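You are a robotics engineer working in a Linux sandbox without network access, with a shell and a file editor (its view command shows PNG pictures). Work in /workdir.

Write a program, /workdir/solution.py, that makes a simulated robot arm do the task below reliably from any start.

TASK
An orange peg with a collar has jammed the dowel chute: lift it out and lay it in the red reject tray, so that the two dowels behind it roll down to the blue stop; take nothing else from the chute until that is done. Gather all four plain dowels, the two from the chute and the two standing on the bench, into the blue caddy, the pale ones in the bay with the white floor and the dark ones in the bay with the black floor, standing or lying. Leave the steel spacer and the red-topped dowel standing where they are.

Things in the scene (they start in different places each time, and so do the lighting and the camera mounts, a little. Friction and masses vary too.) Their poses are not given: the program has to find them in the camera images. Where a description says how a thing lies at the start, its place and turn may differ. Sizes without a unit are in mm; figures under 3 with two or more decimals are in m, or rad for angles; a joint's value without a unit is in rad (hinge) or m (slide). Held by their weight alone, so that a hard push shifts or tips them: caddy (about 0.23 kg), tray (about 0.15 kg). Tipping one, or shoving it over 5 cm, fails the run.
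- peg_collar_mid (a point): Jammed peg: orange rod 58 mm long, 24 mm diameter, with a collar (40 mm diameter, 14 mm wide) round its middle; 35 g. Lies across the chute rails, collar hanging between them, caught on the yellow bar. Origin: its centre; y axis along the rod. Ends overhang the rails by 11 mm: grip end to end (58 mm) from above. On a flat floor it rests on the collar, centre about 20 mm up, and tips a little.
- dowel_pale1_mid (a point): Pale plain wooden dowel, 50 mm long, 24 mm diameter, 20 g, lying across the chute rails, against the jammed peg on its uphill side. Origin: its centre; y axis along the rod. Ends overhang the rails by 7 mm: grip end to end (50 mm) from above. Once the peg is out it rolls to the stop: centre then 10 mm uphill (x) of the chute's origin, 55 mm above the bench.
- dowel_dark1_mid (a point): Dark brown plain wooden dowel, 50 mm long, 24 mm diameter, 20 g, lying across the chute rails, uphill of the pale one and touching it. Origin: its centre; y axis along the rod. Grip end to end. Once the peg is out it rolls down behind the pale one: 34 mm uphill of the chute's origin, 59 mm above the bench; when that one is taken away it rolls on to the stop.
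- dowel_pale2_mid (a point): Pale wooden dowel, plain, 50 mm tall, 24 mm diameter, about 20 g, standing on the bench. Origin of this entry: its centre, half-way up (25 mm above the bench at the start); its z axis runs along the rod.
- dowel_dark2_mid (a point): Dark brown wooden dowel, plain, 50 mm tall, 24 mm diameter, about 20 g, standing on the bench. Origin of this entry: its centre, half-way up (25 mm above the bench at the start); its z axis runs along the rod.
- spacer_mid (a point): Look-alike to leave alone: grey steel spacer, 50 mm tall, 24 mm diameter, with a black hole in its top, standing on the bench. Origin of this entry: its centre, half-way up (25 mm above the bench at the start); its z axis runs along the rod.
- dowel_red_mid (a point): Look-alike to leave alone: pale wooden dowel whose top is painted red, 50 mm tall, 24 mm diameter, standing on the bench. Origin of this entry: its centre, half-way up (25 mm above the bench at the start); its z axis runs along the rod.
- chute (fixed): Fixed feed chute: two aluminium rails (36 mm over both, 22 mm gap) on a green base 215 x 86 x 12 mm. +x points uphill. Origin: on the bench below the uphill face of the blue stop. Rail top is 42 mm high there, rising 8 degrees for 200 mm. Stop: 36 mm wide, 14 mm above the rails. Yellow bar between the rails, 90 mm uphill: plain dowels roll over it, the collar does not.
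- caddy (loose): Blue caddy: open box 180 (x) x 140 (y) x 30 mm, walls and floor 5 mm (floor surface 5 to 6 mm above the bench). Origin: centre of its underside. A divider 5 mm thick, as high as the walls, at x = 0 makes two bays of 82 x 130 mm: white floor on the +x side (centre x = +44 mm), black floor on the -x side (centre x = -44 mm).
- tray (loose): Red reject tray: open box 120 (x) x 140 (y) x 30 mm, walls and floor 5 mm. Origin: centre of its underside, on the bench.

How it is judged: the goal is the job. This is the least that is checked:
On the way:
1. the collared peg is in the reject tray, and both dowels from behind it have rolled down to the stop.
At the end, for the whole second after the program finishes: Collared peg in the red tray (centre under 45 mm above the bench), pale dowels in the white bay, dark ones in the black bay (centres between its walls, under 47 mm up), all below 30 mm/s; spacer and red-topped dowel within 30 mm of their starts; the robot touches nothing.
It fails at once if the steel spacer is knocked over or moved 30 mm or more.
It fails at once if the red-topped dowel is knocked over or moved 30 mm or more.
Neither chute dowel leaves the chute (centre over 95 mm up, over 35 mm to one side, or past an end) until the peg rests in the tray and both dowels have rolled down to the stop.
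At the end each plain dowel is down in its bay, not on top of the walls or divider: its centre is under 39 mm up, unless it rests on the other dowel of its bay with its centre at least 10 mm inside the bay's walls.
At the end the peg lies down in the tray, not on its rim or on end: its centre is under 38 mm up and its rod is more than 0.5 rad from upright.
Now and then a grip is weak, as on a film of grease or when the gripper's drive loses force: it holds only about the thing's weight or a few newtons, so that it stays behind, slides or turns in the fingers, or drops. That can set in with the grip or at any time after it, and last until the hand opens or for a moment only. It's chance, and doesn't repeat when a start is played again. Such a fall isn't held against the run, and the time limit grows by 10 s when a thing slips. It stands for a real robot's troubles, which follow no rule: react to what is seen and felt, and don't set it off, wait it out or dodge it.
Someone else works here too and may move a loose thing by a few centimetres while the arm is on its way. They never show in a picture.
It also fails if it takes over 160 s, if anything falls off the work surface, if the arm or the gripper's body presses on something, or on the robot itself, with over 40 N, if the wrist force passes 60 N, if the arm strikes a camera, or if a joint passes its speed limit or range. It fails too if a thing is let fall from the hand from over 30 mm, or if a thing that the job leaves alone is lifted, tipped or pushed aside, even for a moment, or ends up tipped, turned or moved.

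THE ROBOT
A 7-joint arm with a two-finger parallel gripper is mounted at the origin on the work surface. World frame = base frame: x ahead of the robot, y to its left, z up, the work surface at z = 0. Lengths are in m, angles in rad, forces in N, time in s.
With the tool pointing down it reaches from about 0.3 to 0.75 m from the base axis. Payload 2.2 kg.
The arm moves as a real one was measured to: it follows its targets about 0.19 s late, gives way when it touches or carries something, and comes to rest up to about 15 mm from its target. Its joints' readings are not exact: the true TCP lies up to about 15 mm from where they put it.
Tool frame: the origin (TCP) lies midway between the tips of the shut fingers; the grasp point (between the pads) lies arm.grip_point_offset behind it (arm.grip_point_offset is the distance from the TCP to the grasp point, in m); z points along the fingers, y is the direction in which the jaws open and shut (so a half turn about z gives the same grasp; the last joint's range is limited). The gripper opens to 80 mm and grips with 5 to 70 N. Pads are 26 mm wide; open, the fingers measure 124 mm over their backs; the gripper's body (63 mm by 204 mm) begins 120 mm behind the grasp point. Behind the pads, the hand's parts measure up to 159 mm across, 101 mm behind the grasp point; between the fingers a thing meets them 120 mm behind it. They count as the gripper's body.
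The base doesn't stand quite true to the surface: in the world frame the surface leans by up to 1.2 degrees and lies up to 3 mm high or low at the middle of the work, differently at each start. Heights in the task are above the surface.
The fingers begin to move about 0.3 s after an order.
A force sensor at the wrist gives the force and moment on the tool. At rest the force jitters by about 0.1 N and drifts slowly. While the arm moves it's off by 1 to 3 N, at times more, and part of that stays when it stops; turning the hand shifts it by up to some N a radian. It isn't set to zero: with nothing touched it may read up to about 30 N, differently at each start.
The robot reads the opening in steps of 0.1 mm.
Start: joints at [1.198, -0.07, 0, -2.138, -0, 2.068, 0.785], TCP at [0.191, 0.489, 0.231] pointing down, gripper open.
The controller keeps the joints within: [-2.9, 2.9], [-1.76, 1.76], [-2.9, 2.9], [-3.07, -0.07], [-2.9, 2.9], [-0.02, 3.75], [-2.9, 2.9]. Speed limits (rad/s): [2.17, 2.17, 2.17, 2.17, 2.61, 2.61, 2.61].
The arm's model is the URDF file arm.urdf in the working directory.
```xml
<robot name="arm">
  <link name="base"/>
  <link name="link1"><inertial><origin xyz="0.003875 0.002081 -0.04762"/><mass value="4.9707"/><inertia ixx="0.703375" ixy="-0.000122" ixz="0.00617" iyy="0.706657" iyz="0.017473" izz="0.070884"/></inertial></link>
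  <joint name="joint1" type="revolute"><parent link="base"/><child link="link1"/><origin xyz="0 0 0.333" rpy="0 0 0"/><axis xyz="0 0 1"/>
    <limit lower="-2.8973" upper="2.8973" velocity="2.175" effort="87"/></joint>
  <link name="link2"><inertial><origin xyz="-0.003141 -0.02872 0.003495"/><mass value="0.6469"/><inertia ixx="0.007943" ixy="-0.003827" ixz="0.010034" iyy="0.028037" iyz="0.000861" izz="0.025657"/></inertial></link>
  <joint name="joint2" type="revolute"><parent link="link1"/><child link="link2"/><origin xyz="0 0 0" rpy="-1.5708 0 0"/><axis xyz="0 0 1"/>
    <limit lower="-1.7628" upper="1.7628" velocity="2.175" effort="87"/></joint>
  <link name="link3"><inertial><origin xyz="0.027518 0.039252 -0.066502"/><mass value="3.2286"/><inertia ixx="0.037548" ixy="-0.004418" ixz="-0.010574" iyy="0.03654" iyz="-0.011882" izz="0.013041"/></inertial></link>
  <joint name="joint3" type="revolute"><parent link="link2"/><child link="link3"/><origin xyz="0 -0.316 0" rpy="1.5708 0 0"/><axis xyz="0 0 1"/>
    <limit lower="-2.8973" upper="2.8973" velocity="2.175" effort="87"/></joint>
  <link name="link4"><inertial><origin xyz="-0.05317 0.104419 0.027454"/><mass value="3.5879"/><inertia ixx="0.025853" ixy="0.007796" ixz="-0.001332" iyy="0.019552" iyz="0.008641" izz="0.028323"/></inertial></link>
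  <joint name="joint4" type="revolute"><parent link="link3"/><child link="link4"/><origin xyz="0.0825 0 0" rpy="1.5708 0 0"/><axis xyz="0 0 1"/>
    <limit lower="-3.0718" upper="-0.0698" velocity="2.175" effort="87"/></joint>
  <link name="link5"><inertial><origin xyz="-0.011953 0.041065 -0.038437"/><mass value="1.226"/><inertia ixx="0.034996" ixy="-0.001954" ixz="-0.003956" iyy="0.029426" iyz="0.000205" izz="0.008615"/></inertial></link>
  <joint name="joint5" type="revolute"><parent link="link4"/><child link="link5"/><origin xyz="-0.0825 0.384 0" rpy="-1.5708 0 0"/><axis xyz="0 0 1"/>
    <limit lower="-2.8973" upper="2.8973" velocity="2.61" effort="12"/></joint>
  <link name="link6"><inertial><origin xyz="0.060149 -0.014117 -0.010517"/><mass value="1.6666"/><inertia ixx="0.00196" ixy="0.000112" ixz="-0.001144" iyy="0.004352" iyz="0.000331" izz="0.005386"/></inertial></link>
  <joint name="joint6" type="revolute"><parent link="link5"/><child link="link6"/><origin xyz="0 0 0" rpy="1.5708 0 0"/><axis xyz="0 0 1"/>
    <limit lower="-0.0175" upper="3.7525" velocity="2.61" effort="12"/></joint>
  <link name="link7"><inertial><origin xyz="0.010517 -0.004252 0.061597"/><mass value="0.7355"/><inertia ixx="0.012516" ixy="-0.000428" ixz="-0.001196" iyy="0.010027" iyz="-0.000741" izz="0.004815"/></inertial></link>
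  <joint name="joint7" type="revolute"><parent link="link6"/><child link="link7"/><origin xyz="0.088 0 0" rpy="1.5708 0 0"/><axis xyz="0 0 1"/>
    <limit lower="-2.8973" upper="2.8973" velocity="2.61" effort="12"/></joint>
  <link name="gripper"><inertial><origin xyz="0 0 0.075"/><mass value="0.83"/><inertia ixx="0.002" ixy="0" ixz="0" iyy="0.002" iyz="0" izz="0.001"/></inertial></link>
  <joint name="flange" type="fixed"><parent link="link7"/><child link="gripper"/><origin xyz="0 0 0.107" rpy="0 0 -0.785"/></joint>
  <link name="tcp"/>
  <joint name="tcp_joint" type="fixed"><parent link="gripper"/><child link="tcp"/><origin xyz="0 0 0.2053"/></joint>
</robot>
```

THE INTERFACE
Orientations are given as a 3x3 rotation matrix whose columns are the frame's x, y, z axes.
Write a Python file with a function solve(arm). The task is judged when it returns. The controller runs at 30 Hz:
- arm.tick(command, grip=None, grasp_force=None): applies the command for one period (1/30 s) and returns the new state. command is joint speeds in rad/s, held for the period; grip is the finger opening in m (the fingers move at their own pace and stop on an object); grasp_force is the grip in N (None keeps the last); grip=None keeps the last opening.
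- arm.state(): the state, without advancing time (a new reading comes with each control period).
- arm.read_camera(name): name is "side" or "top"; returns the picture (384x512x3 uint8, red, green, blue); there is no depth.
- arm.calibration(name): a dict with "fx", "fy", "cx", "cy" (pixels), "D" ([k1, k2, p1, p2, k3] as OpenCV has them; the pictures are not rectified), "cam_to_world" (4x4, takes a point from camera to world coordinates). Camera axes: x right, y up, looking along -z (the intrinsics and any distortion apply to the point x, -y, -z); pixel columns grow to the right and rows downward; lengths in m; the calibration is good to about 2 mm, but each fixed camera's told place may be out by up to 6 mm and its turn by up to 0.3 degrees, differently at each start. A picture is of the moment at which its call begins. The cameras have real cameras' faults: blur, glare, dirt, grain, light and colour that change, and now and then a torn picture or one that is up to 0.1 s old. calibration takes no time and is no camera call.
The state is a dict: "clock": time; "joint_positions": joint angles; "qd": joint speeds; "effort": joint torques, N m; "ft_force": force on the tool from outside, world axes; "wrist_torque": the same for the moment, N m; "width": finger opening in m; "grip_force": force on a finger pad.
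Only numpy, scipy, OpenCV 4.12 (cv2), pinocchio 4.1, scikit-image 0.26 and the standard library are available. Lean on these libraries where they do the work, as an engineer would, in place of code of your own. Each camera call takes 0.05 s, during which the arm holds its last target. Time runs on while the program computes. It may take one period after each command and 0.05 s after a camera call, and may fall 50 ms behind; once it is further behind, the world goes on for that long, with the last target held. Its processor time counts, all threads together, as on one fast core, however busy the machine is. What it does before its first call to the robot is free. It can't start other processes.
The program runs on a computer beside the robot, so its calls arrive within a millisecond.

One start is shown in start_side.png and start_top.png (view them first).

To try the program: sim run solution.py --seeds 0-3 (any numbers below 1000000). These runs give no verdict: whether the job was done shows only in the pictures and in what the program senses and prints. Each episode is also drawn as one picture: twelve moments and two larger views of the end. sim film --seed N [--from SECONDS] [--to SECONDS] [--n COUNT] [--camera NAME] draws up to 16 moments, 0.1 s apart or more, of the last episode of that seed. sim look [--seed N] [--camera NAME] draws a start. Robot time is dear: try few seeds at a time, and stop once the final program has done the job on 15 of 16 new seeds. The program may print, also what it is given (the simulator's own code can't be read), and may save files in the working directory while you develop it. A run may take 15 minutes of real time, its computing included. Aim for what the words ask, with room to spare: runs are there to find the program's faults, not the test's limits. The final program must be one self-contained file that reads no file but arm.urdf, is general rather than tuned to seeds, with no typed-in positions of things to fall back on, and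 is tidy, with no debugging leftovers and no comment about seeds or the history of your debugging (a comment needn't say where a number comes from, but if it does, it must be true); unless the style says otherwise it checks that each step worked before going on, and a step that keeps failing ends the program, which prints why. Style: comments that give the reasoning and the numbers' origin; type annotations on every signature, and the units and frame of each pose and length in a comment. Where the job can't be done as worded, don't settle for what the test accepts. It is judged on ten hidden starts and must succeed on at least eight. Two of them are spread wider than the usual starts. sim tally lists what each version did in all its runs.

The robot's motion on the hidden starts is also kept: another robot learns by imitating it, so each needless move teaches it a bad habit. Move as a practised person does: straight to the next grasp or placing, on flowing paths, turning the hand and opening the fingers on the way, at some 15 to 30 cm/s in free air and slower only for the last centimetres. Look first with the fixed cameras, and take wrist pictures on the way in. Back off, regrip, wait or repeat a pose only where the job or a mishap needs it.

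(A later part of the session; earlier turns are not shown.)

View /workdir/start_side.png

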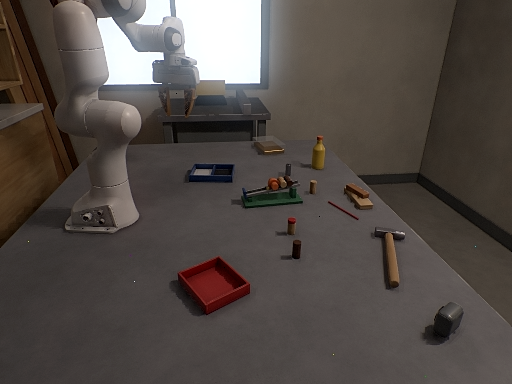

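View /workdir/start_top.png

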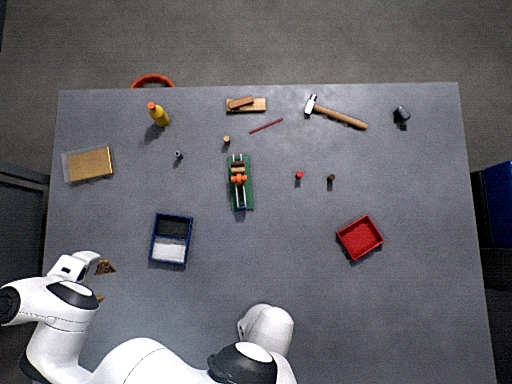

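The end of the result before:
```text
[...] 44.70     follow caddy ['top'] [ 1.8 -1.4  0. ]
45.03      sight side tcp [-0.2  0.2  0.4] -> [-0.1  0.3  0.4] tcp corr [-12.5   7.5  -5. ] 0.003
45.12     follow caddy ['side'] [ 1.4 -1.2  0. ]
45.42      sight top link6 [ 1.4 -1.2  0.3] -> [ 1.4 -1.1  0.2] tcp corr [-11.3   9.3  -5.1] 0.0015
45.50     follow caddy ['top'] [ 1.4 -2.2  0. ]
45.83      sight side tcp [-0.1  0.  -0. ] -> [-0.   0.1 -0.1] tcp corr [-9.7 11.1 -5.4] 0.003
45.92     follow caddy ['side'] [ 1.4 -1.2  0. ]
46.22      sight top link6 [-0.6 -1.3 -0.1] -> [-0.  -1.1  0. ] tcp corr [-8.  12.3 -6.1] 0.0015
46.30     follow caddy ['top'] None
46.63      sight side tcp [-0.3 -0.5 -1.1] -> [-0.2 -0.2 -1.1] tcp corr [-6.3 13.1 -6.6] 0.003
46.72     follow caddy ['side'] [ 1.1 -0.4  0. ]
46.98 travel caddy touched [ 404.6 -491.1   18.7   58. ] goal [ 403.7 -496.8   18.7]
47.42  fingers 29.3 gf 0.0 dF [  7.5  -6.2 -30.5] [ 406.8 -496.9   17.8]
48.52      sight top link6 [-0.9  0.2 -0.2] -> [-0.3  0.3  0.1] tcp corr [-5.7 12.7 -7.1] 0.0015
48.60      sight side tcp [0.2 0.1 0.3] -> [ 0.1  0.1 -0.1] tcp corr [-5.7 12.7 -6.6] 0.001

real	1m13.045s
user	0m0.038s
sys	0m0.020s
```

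View /workdir/pics/film_24_1.png

```bash
cd /workdir; cat > dev/tr.py <<'E'
import pickle,sys,numpy as np
np.set_printoptions(precision=1,suppress=True,linewidth=200)
L=pickle.load(open(f'data/run_{sys.argv[1]}.pkl','rb'))['log']
for c,g,s,ref,p in L:
    if float(sys.argv[2])<s['clock']<float(sys.argv[3]):print('%.2f'%s['clock'],ref[:3]*1e3,(p-ref[:3])*1e3,s['ft_force'],'%.1f %.1f'%(s['width']*1e3,s['grip_force']),c*10)
E
python3 dev/tr.py 1 4.5 6.0; echo; python3 dev/tr.py 1 23 24.5;echo;  python3 dev/tr.py 1 27.3 28
```

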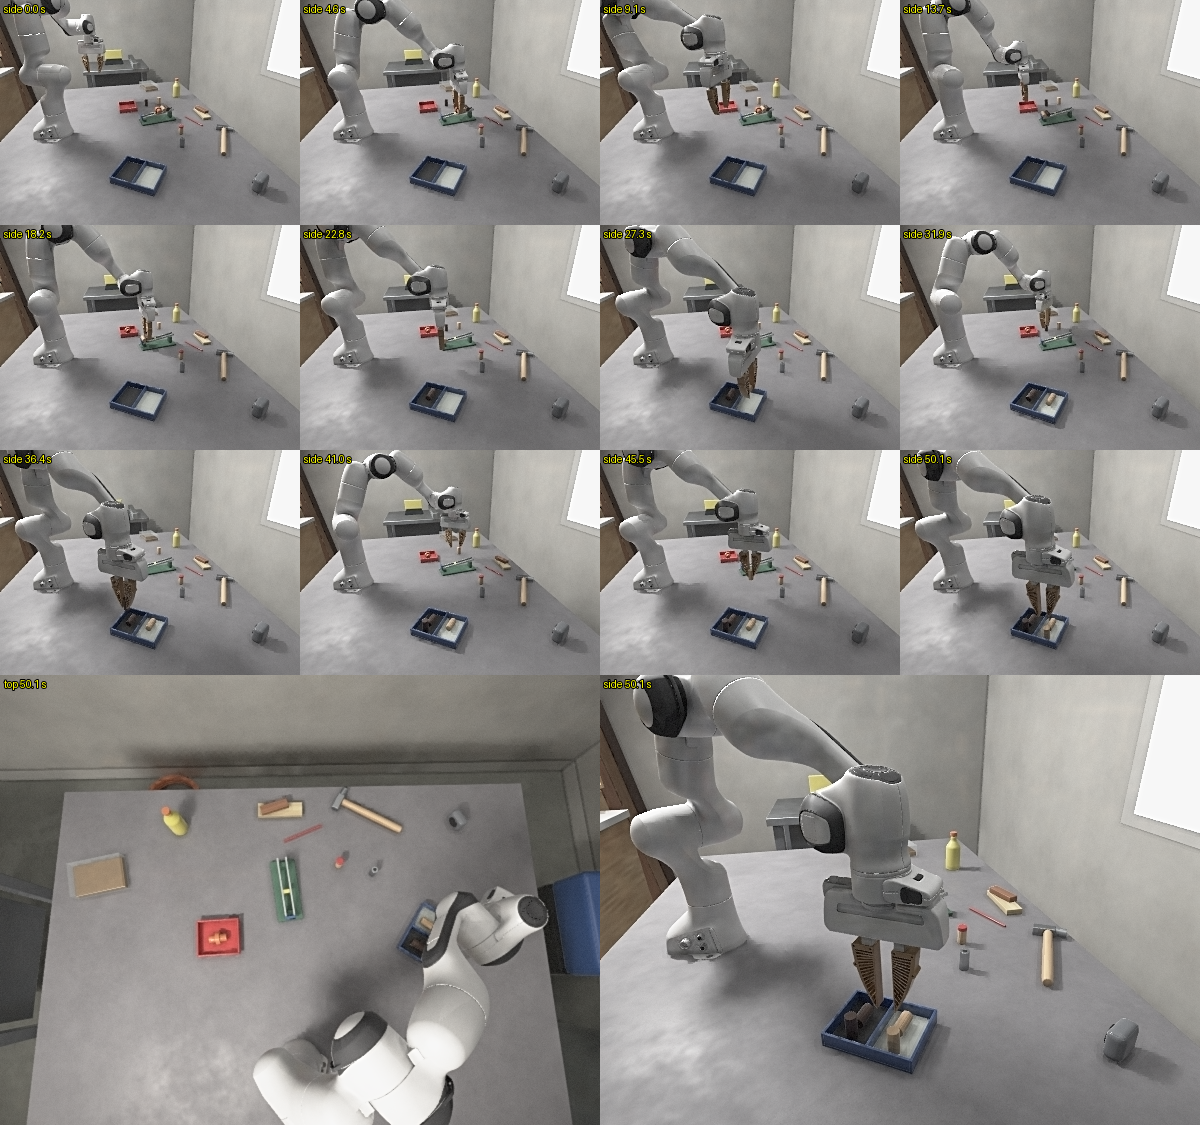

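```text
4.53 [562.1  34.9  56.7] [6.3 1.3 0.7] [ 1.2 -8.5 -3.7] 80.0 0.0 [ 0.2 -0.  -0.2 -0.4 -0.  -0.1 -0. ]
4.57 [562.1  34.9  56.7] [6.2 1.2 1.2] [ 1.3 -8.4 -3.7] 78.9 0.0 [ 0.2 -0.  -0.2 -0.4 -0.  -0.1 -0. ]
4.60 [562.1  34.9  56.7] [5.9 1.1 1.3] [ 1.4 -8.6 -3.6] 76.6 0.0 [ 0.2 -0.  -0.2 -0.3 -0.  -0.1 -0. ]
4.63 [562.1  34.9  56.7] [5.3 1.  1.2] [ 1.5 -8.3 -3.7] 73.9 0.0 [ 0.2 -0.1 -0.2 -0.2 -0.  -0.1 -0. ]
4.67 [562.1  34.9  56.7] [4.7 1.  0.9] [ 1.1 -8.7 -3.9] 70.7 0.0 [ 0.2 -0.1 -0.2 -0.1 -0.  -0.1 -0. ]
4.70 [562.1  34.9  56.7] [3.9 0.9 0.4] [ 1.  -8.7 -4. ] 67.6 0.0 [ 0.2 -0.1 -0.2 -0.1  0.  -0.1 -0. ]
4.73 [562.1  34.9  56.7] [ 3.2  0.8 -0.2] [ 1.1 -8.3 -3.7] 64.3 0.0 [ 0.2 -0.1 -0.2 -0.   0.  -0.1 -0. ]
4.77 [562.1  34.9  56.7] [ 2.5  0.8 -0.7] [ 1.  -7.6 -3.4] 61.0 0.3 [ 0.2 -0.2 -0.2 -0.   0.  -0.1 -0. ]
4.80 [562.1  34.9  56.7] [ 1.9  0.7 -1.1] [ 1.2 -8.2 -3.1] 57.6 2.1 [ 0.2 -0.2 -0.2  0.   0.  -0.1 -0. ]
4.83 [562.1  34.9  56.7] [ 1.7  0.7 -1.2] [ 1.6 -8.  -3.1] 56.1 20.0 [ 0.2 -0.2 -0.2  0.   0.  -0.1 -0. ]
4.87 [562.1  34.9  56.7] [ 1.8  0.7 -1. ] [ 1.7 -8.2 -3.7] 56.1 20.0 [ 0.2 -0.1 -0.2 -0.1  0.  -0.1 -0. ]
4.90 [562.1  34.9  56.7] [ 1.8  0.7 -1. ] [ 1.3 -8.2 -3.5] 56.1 20.0 [ 0.2 -0.1 -0.2 -0.1 -0.  -0.1 -0. ]
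4.93 [562.1  34.9  56.7] [ 1.7  0.6 -1. ] [ 1.3 -8.2 -3.6] 56.1 20.0 [ 0.2 -0.1 -0.2 -0.1 -0.  -0.1 -0. ]
4.97 [562.1  34.9  56.7] [ 1.7  0.6 -1. ] [ 1.3 -8.4 -3.9] 56.1 20.0 [ 0.1 -0.1 -0.1 -0.1 -0.  -0.1 -0. ]
5.00 [562.1  34.9  56.7] [ 1.7  0.5 -0.9] [ 1.3 -8.5 -3.6] 56.7 11.0 [ 0.1 -0.1 -0.1 -0.1 -0.  -0.1 -0. ]
5.03 [562.1  34.9  56.7] [ 1.6  0.4 -0.9] [ 1.2 -8.4 -3.6] 57.6 3.3 [ 0.1 -0.1 -0.1 -0.1 -0.  -0.1 -0. ]
5.07 [562.1  34.9  56.7] [ 1.5  0.4 -0.9] [ 1.2 -8.6 -3.6] 57.9 1.3 [ 0.1 -0.2 -0.1 -0.1  0.  -0.2 -0. ]
5.10 [562.1  34.9  56.7] [ 1.4  0.3 -0.9] [ 1.3 -8.  -3.8] 57.9 0.9 [ 0.  -0.3 -0.  -0.   0.  -0.4 -0. ]
5.13 [562.1  34.9  56.7] [ 1.3  0.3 -0.9] [ 1.5 -8.1 -3.4] 57.9 0.9 [ 0.  -0.6 -0.   0.   0.  -0.7 -0. ]
5.17 [562.1  34.9  56.8] [ 1.2  0.3 -0.9] [ 1.1 -8.2 -3.6] 57.9 0.8 [ 0.  -1.  -0.   0.1  0.  -1.2 -0. ]
5.20 [562.1  34.9  57.1] [ 1.1  0.2 -1.1] [ 1.2 -8.1 -3.7] 57.9 0.8 [ 0.  -1.5 -0.   0.2  0.  -1.8 -0. ]
5.23 [562.1  34.9  57.6] [ 1.1  0.2 -1.4] [ 1.2 -7.8 -3.7] 57.9 0.8 [ 0.  -2.  -0.   0.3  0.  -2.4 -0. ]
5.27 [562.1  34.9  58.6] [ 1.2  0.2 -2. ] [ 1.  -7.9 -4.2] 57.9 0.8 [ 0.  -2.6 -0.   0.5  0.  -3.2 -0.1]
5.30 [562.1  34.9  60.1] [ 1.5  0.3 -2.8] [ 0.8 -8.4 -4.1] 57.9 0.8 [ 0.  -3.1 -0.   0.6  0.  -3.9 -0.1]
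5.38 [562.1  34.9  66.6] [ 1.6  0.4 -5.3] [ 0.8 -8.6 -5. ] 57.9 0.8 [ -0.   -8.2   0.    2.2   0.2 -11.2  -0.2]
5.42 [562.1  34.9  70.4] [ 1.8  0.4 -6.8] [ 1.1 -8.7 -4.7] 57.9 0.8 [-0.  -4.4 -0.   1.8  0.2 -6.5 -0.2]
5.45 [562.1  34.9  74.8] [ 1.9  0.4 -8.5] [ 1.5 -8.6 -5.3] 57.9 0.8 [-0.  -4.  -0.   1.6  0.1 -6.  -0.1]
5.48 [562.1  34.9  79.7] [ 1.3  0.3 -9.9] [ 0.9 -8.1 -5.6] 57.8 0.8 [ 0.  -3.7 -0.   1.7  0.1 -5.8 -0.1]
5.52 [562.1  34.9  85. ] [  0.6   0.2 -10.6] [ 1.  -8.3 -4.9] 57.6 0.8 [ 0.2 -3.5 -0.   1.6  0.1 -5.2  0. ]
5.55 [562.1  34.9  90.5] [ -0.2   0.  -10.4] [ 1.6 -8.7 -5. ] 55.5 0.0 [ 0.4 -3.2 -0.   1.2  0.1 -4.4  0.3]
5.58 [562.1  34.9  96. ] [-0.7 -0.2 -9.2] [ 1.2 -8.3 -5.4] 48.9 0.0 [ 0.8 -2.6 -0.   0.5  0.1 -3.3  0.7]
5.62 [561.9  35.1 101.6] [-0.9 -0.5 -7.2] [ 0.6 -7.9 -4.9] 42.2 0.0 [ 1.4 -2.4 -0.  -0.5  0.1 -2.2  1.2]
5.65 [561.6  35.5 106.8] [-0.8 -0.9 -4.4] [ 1.9 -8.4 -5.2] 35.5 0.0 [ 2.  -2.4 -0.  -1.6  0.1 -0.9  1.9]
5.68 [561.   36.4 111.8] [-0.4 -1.5 -1.1] [ 1.5 -8.5 -4.1] 28.8 0.0 [ 2.7 -2.4 -0.  -2.9  0.1  0.3  2.6]
5.72 [559.9  37.8 116.2] [ 0.2 -2.5  2.4] [ 0.8 -9.1 -4. ] 22.1 0.0 [ 3.4 -2.4 -0.  -4.   0.1  1.4  3.4]
5.80 [554.9  44.7 124.3] [ 1.9 -8.8 10.9] [ 1.5 -9.5 -2.6] 6.3 0.0 [ 10.5  -5.9  -0.  -12.7  -0.2   6.3  10.7]
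5.83 [551.8  48.8 126.2] [  3.5 -10.2  13.4] [ 1.2 -8.7 -2.1] 3.1 0.0 [ 7.3 -2.2 -0.  -8.5 -0.6  6.6  7.1]
5.92 [541.7  62.4 127.8] [  7.4 -13.1  16. ] [ 1.5 -9.8 -1.9] 0.5 0.0 [ 12.8  -6.4  -0.  -15.8   0.3   8.7  12.9]
5.95 [537.   68.8 127.3] [  7.2 -13.1  15.1] [ 0.3 -8.8 -3.2] 0.4 0.0 [ 6.9 -1.7 -0.  -7.  -0.6  6.   6.6]
5.98 [532.1  75.4 126.4] [  6.2 -12.4  13.6] [  0.5 -11.4  -2.5] 0.4 0.0 [ 5.4 -2.  -0.  -5.9 -0.1  4.7  5.5]

23.02 [456.  -84.5 100.4] [-1.1  0.1 -1.7] [ 1.7 -7.9 -3.8] 80.0 0.0 [ 5.6  0.5  0.   1.1  0.3 -1.   1.2]
23.10 [459.9 -63.2 101.9] [-2.2 -0.9 -2. ] [ 0.4 -7.7 -5.3] 80.0 0.0 [14.1  1.7  0.   2.9  0.4 -1.4  3.1]
23.13 [461.5 -54.7 102.3] [-2.9 -1.6 -2. ] [ 0.6 -7.2 -5. ] 80.0 0.0 [ 5.5  1.8  0.   2.2  0.3 -0.4  1.1]
23.17 [463.1 -46.2 102.7] [-3.7 -2.8 -1.9] [ 1.5 -9.9 -4.2] 80.0 0.0 [ 5.5  1.8  0.   2.1  0.3 -0.5  0.9]
23.20 [464.6 -37.7 103. ] [-4.5 -3.7 -1.8] [ 2. -9. -4.] 80.0 0.0 [ 5.4  2.1 -0.   2.2  0.3 -0.2  0.9]
23.23 [466.2 -29.3 103.1] [-4.9 -4.  -1.4] [ 1.2 -9.2 -4. ] 80.0 0.0 [4.7 2.5 0.  2.1 0.3 0.3 1. ]
23.27 [467.7 -20.9 103.1] [-5.3 -3.9 -0.7] [ 0.8 -8.4 -4.4] 80.0 0.0 [3.8 3.  0.  1.8 0.3 1.  0.8]
23.30 [469.2 -12.9 102.8] [-5.5 -3.1  0.4] [ 1.1 -8.2 -2.9] 80.0 0.0 [2.8 3.5 0.  1.5 0.3 1.8 0.5]
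23.33 [470.6  -5.4 102.2] [-5.5 -1.7  2. ] [-0.2 -7.6 -3.1] 80.0 0.0 [1.6 4.1 0.  1.  0.3 2.7 0.2]
23.37 [471.9   1.4 101.1] [-5.4  0.2  3.8] [ 0.5 -8.3 -3.2] 80.0 0.0 [ 0.6  4.6  0.   0.6  0.2  3.6 -0.1]
23.40 [473.    7.4  99.4] [-5.2  2.4  5.8] [ 0.8 -7.8 -2.8] 80.0 0.0 [-0.4  5.   0.   0.1  0.1  4.4 -0.3]
23.48 [474.9  18.   92.3] [-6.4  7.8 10.5] [ 1.1 -6.9 -3. ] 80.0 0.0 [-2.1 11.6  0.  -1.7 -0.2 12.9 -1. ]
23.52 [475.4  20.5  88.3] [-7.3  9.2 12.2] [ 1.6 -6.7 -3.8] 80.0 0.0 [-3.   5.7  0.  -1.1 -0.   7.1 -0.9]
23.55 [475.7  22.1  83.8] [-8.2  9.9 13.6] [ 0.6 -6.3 -2.2] 80.0 0.0 [-1.8  5.   0.  -0.7  0.   6.3 -0.7]
23.58 [475.9  23.1  79.1] [-8.3  9.9 14.3] [ 0.1 -6.1 -1.7] 80.0 0.0 [-1.2  4.4  0.  -0.5  0.1  5.7 -0.5]
23.62 [476.   23.6  74.3] [-7.9  9.1 14. ] [ 0.9 -7.5 -2.1] 80.0 0.0 [-0.8  3.6  0.  -0.2  0.1  4.4 -0.3]
23.65 [476.   23.8  69.6] [-7.1  7.5 12.7] [-0.2 -7.3 -2.6] 80.0 0.0 [-0.5  2.7  0.1 -0.1  0.1  3.2 -0.3]
23.68 [476.   23.8  65.2] [-6.2  5.4 10.4] [ 1.3 -7.3 -3.4] 80.0 0.0 [-0.4  1.6  0.4 -0.1  0.1  2.  -0.3]
23.72 [476.   23.8  61.3] [-5.3  3.   7.3] [ 0.3 -9.  -3.9] 80.0 0.0 [-0.2  0.6  0.5 -0.   0.1  0.9 -0.3]
23.75 [476.   23.8  58. ] [-4.8  0.4  3.4] [ 1.2 -9.1 -4.1] 80.0 0.0 [-0.  -0.4  0.6 -0.   0.1  0.  -0.3]
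23.78 [476.   23.8  55.3] [-4.5 -2.  -0.8] [ 1.8 -9.4 -4.1] 80.0 0.0 [ 0.2 -1.1  0.6 -0.   0.1 -0.7 -0.3]
23.82 [476.   23.8  53.1] [-4.6 -4.1 -4.9] [  1.6 -10.4  -4.8] 80.0 0.0 [ 0.3 -1.7  0.5  0.   0.1 -1.1 -0.3]
23.85 [476.   23.8  51.4] [-4.9 -5.6 -8.7] [ 1.  -9.5 -5.3] 80.0 0.0 [ 0.4 -2.   0.4  0.   0.1 -1.3 -0.2]
23.88 [476.   23.8  50.3] [ -5.1  -6.6 -11.7] [ 0.8 -8.6 -6. ] 80.0 0.0 [ 0.4 -2.2  0.3 -0.   0.1 -1.3 -0.2]
23.92 [476.   23.8  49.4] [ -5.1  -7.  -13.7] [ 0.6 -9.5 -5.8] 80.0 0.0 [ 0.3 -2.1  0.3 -0.1  0.1 -1.2 -0.1]
23.95 [476.   23.8  48.9] [ -4.8  -7.  -14.6] [ 0.9 -7.8 -5.7] 80.0 0.0 [ 0.2 -1.9  0.3 -0.2  0.1 -0.9 -0.1]
23.98 [476.   23.8  48.5] [ -4.1  -6.7 -14.3] [ 0.8 -7.7 -5.5] 80.0 0.0 [ 0.1 -1.7  0.3 -0.3  0.1 -0.6 -0.1]
24.02 [476.   23.8  48.3] [ -2.7  -6.3 -13.2] [ 0.4 -8.  -5. ] 80.0 0.0 [ 0.  -1.2  0.2 -0.4  0.1 -0.3 -0.1]
24.05 [476.   23.8  48.2] [ -0.8  -5.6 -11.4] [ 0.6 -8.4 -4.7] 80.0 0.0 [ 0.  -0.9  0.2 -0.5  0.1 -0.3 -0.1]
24.08 [476.   23.8  48.2] [ 1.3 -4.9 -9.4] [ 0.9 -8.7 -4.5] 80.0 0.0 [ 0.  -0.7  0.1 -0.6  0.1 -0.3 -0.1]
24.12 [476.   23.8  48.2] [ 3.3 -4.1 -7.1] [ 1.4 -8.3 -3.8] 80.0 0.0 [ 0.  -0.5  0.  -0.7  0.1 -0.3 -0.1]
24.15 [476.   23.8  48.2] [ 5.1 -3.3 -4.8] [ 1. -8. -3.] 80.0 0.0 [ 0.  -0.3 -0.  -0.6  0.1 -0.3 -0.1]
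24.18 [476.   23.8  48.2] [ 6.4 -2.6 -2.7] [ 0.9 -8.2 -2.7] 80.0 0.0 [ 0.  -0.1 -0.1 -0.6  0.1 -0.3 -0.1]
24.22 [476.   23.8  48.2] [ 7.5 -2.  -0.8] [ 1.1 -7.9 -3.1] 80.0 0.0 [ 0.   0.1 -0.1 -0.4  0.1 -0.3 -0.1]
24.25 [476.   23.8  48.2] [ 8.4 -1.6  0.8] [ 1.3 -8.4 -2.5] 80.0 0.0 [ 0.   0.2 -0.1 -0.4  0.1 -0.3 -0.1]
24.28 [476.   23.8  48.2] [ 9.  -1.2  2. ] [ 1.4 -8.4 -3. ] 78.9 0.0 [ 0.   0.2 -0.1 -0.4  0.1 -0.3 -0.1]
24.32 [476.   23.8  48.2] [ 9.3 -1.1  2.7] [ 1.3 -8.8 -3.2] 76.6 0.0 [ 0.   0.1 -0.1 -0.4  0.1 -0.3 -0.1]
24.35 [476.   23.8  48.2] [ 9.1 -1.   3. ] [ 1.1 -8.7 -3. ] 73.9 0.0 [ 0.   0.1 -0.  -0.3  0.1 -0.3 -0.1]
24.38 [476.   23.8  48.2] [ 8.6 -1.   2.8] [ 1.  -8.3 -3.7] 70.7 0.0 [ 0.   0.   0.  -0.3  0.1 -0.3 -0.1]
24.42 [476.   23.8  48.2] [ 7.7 -1.1  2.3] [ 1.3 -8.3 -3.9] 67.6 0.0 [ 0.  -0.1  0.  -0.2  0.1 -0.2 -0.1]
24.45 [476.   23.8  48.2] [ 6.6 -1.1  1.7] [ 1.1 -8.6 -3.3] 64.3 0.0 [ 0.  -0.1  0.  -0.1  0.1 -0.2 -0.1]
24.48 [476.   23.8  48.2] [ 5.4 -1.2  1. ] [ 1.6 -8.2 -4.1] 61.0 0.0 [ 0.  -0.1  0.  -0.   0.1 -0.2 -0. ]

27.32 [ 430.3 -443.    50.8] [-7.5 -4.7 -1.5] [  0.3 -10.3  -2.4] 47.8 20.0 [ 1.8  5.8 -0.1 -3.2 -0.2 10.   0.9]
27.35 [ 430.2 -444.2   45.9] [-8.1 -4.  -2. ] [-0.2 -9.6 -3.8] 47.8 20.0 [ 1.5  1.4 -0.1 -2.4 -0.2  4.9  0.6]
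27.38 [ 430.1 -444.9   40.9] [-8.4 -2.8 -2.5] [-0.1 -8.7 -3. ] 47.8 20.0 [ 0.8  1.4 -0.2 -1.4 -0.2  4.3  0.6]
27.42 [ 430.1 -445.2   35.8] [-7.9 -1.4 -3.1] [ 0.5 -9.3 -2.9] 47.8 20.0 [ 0.5  1.2 -0.2 -1.  -0.2  3.8  0.5]
27.45 [ 430.1 -445.3   31. ] [-6.7  0.4 -4.2] [ 0.4 -8.3 -5.2] 47.8 20.0 [ 0.4  0.8 -0.4 -0.7 -0.2  2.9  0.3]
27.48 [ 430.1 -445.3   26.5] [-5.1  2.2 -5.4] [ 0.2 -8.3 -4.4] 47.8 20.0 [ 0.4  0.3 -0.6 -0.5 -0.1  2.   0.2]
27.52 [ 430.1 -445.3   22.5] [-3.2  3.8 -6.9] [ 0.8 -8.4 -3.8] 47.8 20.0 [ 0.4 -0.3 -0.8 -0.5 -0.   1.2 -0. ]
27.55 [ 430.1 -445.3   19. ] [-1.2  5.1 -8.3] [ 1.7 -8.6 -4.9] 47.8 20.0 [ 0.3 -0.7 -0.8 -0.5  0.   0.6 -0.2]
27.58 [ 430.1 -445.3   16.1] [ 0.6  5.7 -9.4] [-5.9 -5.2 22.7] 47.9 21.9 [ 0.1 -1.  -0.7 -0.5  0.   0.  -0.3]
27.62 [ 430.1 -445.3    6.7] [ 2.   5.  -0.1] [-0.7 -6.5  5.4] 47.9 20.9 [-0.1  2.1 -0.6 -0.4  0.2  2.9 -0.3]
27.65 [ 430.1 -445.3    6.7] [3.4 4.3 0.8] [ 1.4 -8.4 -2.4] 47.9 20.3 [ 0.  -0.4 -0.4 -0.7  0.6  0.3 -0.6]
27.68 [ 430.1 -445.3    6.7] [4.4 3.8 0.9] [ 1.  -8.2 -2.5] 47.9 20.2 [ 0.1 -0.1 -0.5 -0.6  0.2  0.4 -0.4]
27.72 [ 430.1 -445.3    6.7] [4.9 3.5 0.5] [ 0.5 -7.1 -1.3] 47.9 20.7 [ 0.1 -0.3 -0.5 -0.5  0.1  0.2 -0.2]
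27.75 [ 430.1 -445.3    6.7] [5.  3.3 0.3] [-0.4 -6.3  3. ] 47.9 20.9 [ 0.2 -0.4 -0.5 -0.5  0.1  0.2 -0.1]
27.78 [ 430.1 -445.3    6.7] [5.2 2.9 0.4] [ 0.4 -6.9  0.8] 47.9 20.8 [ 0.2 -0.3 -0.4 -0.5  0.1  0.3 -0.1]
27.82 [ 430.1 -445.3    6.7] [5.2 2.6 0.4] [ 0.5 -6.6  1.1] 47.8 20.8 [ 0.2 -0.3 -0.4 -0.5  0.1  0.4 -0.1]
27.85 [ 430.1 -445.3    6.7] [5.2 2.3 0.4] [ 0.8 -6.3  1.2] 47.8 20.9 [ 0.2 -0.3 -0.4 -0.5  0.1  0.3 -0.1]
27.88 [ 430.1 -445.3    6.7] [5.1 2.  0.3] [ 1.3 -6.5  1.1] 47.8 20.9 [ 0.2 -0.3 -0.4 -0.5  0.1  0.3 -0.1]
27.92 [ 430.1 -445.3    6.7] [5.1 1.6 0.3] [ 0.9 -6.4  1.4] 49.1 7.7 [ 0.2 -0.3 -0.4 -0.5  0.1  0.3 -0.1]
27.95 [ 430.1 -445.3    6.7] [5.  1.2 0.3] [ 1.7 -7.3 -2.1] 51.4 0.8 [ 0.2 -0.3 -0.3 -0.5  0.1  0.3 -0.1]
27.98 [ 430.1 -445.3    6.7] [4.7 1.  0. ] [ 1.7 -7.3 -1.1] 54.1 1.4 [ 0.2 -0.3 -0.3 -0.5  0.1  0.2 -0.1]
```

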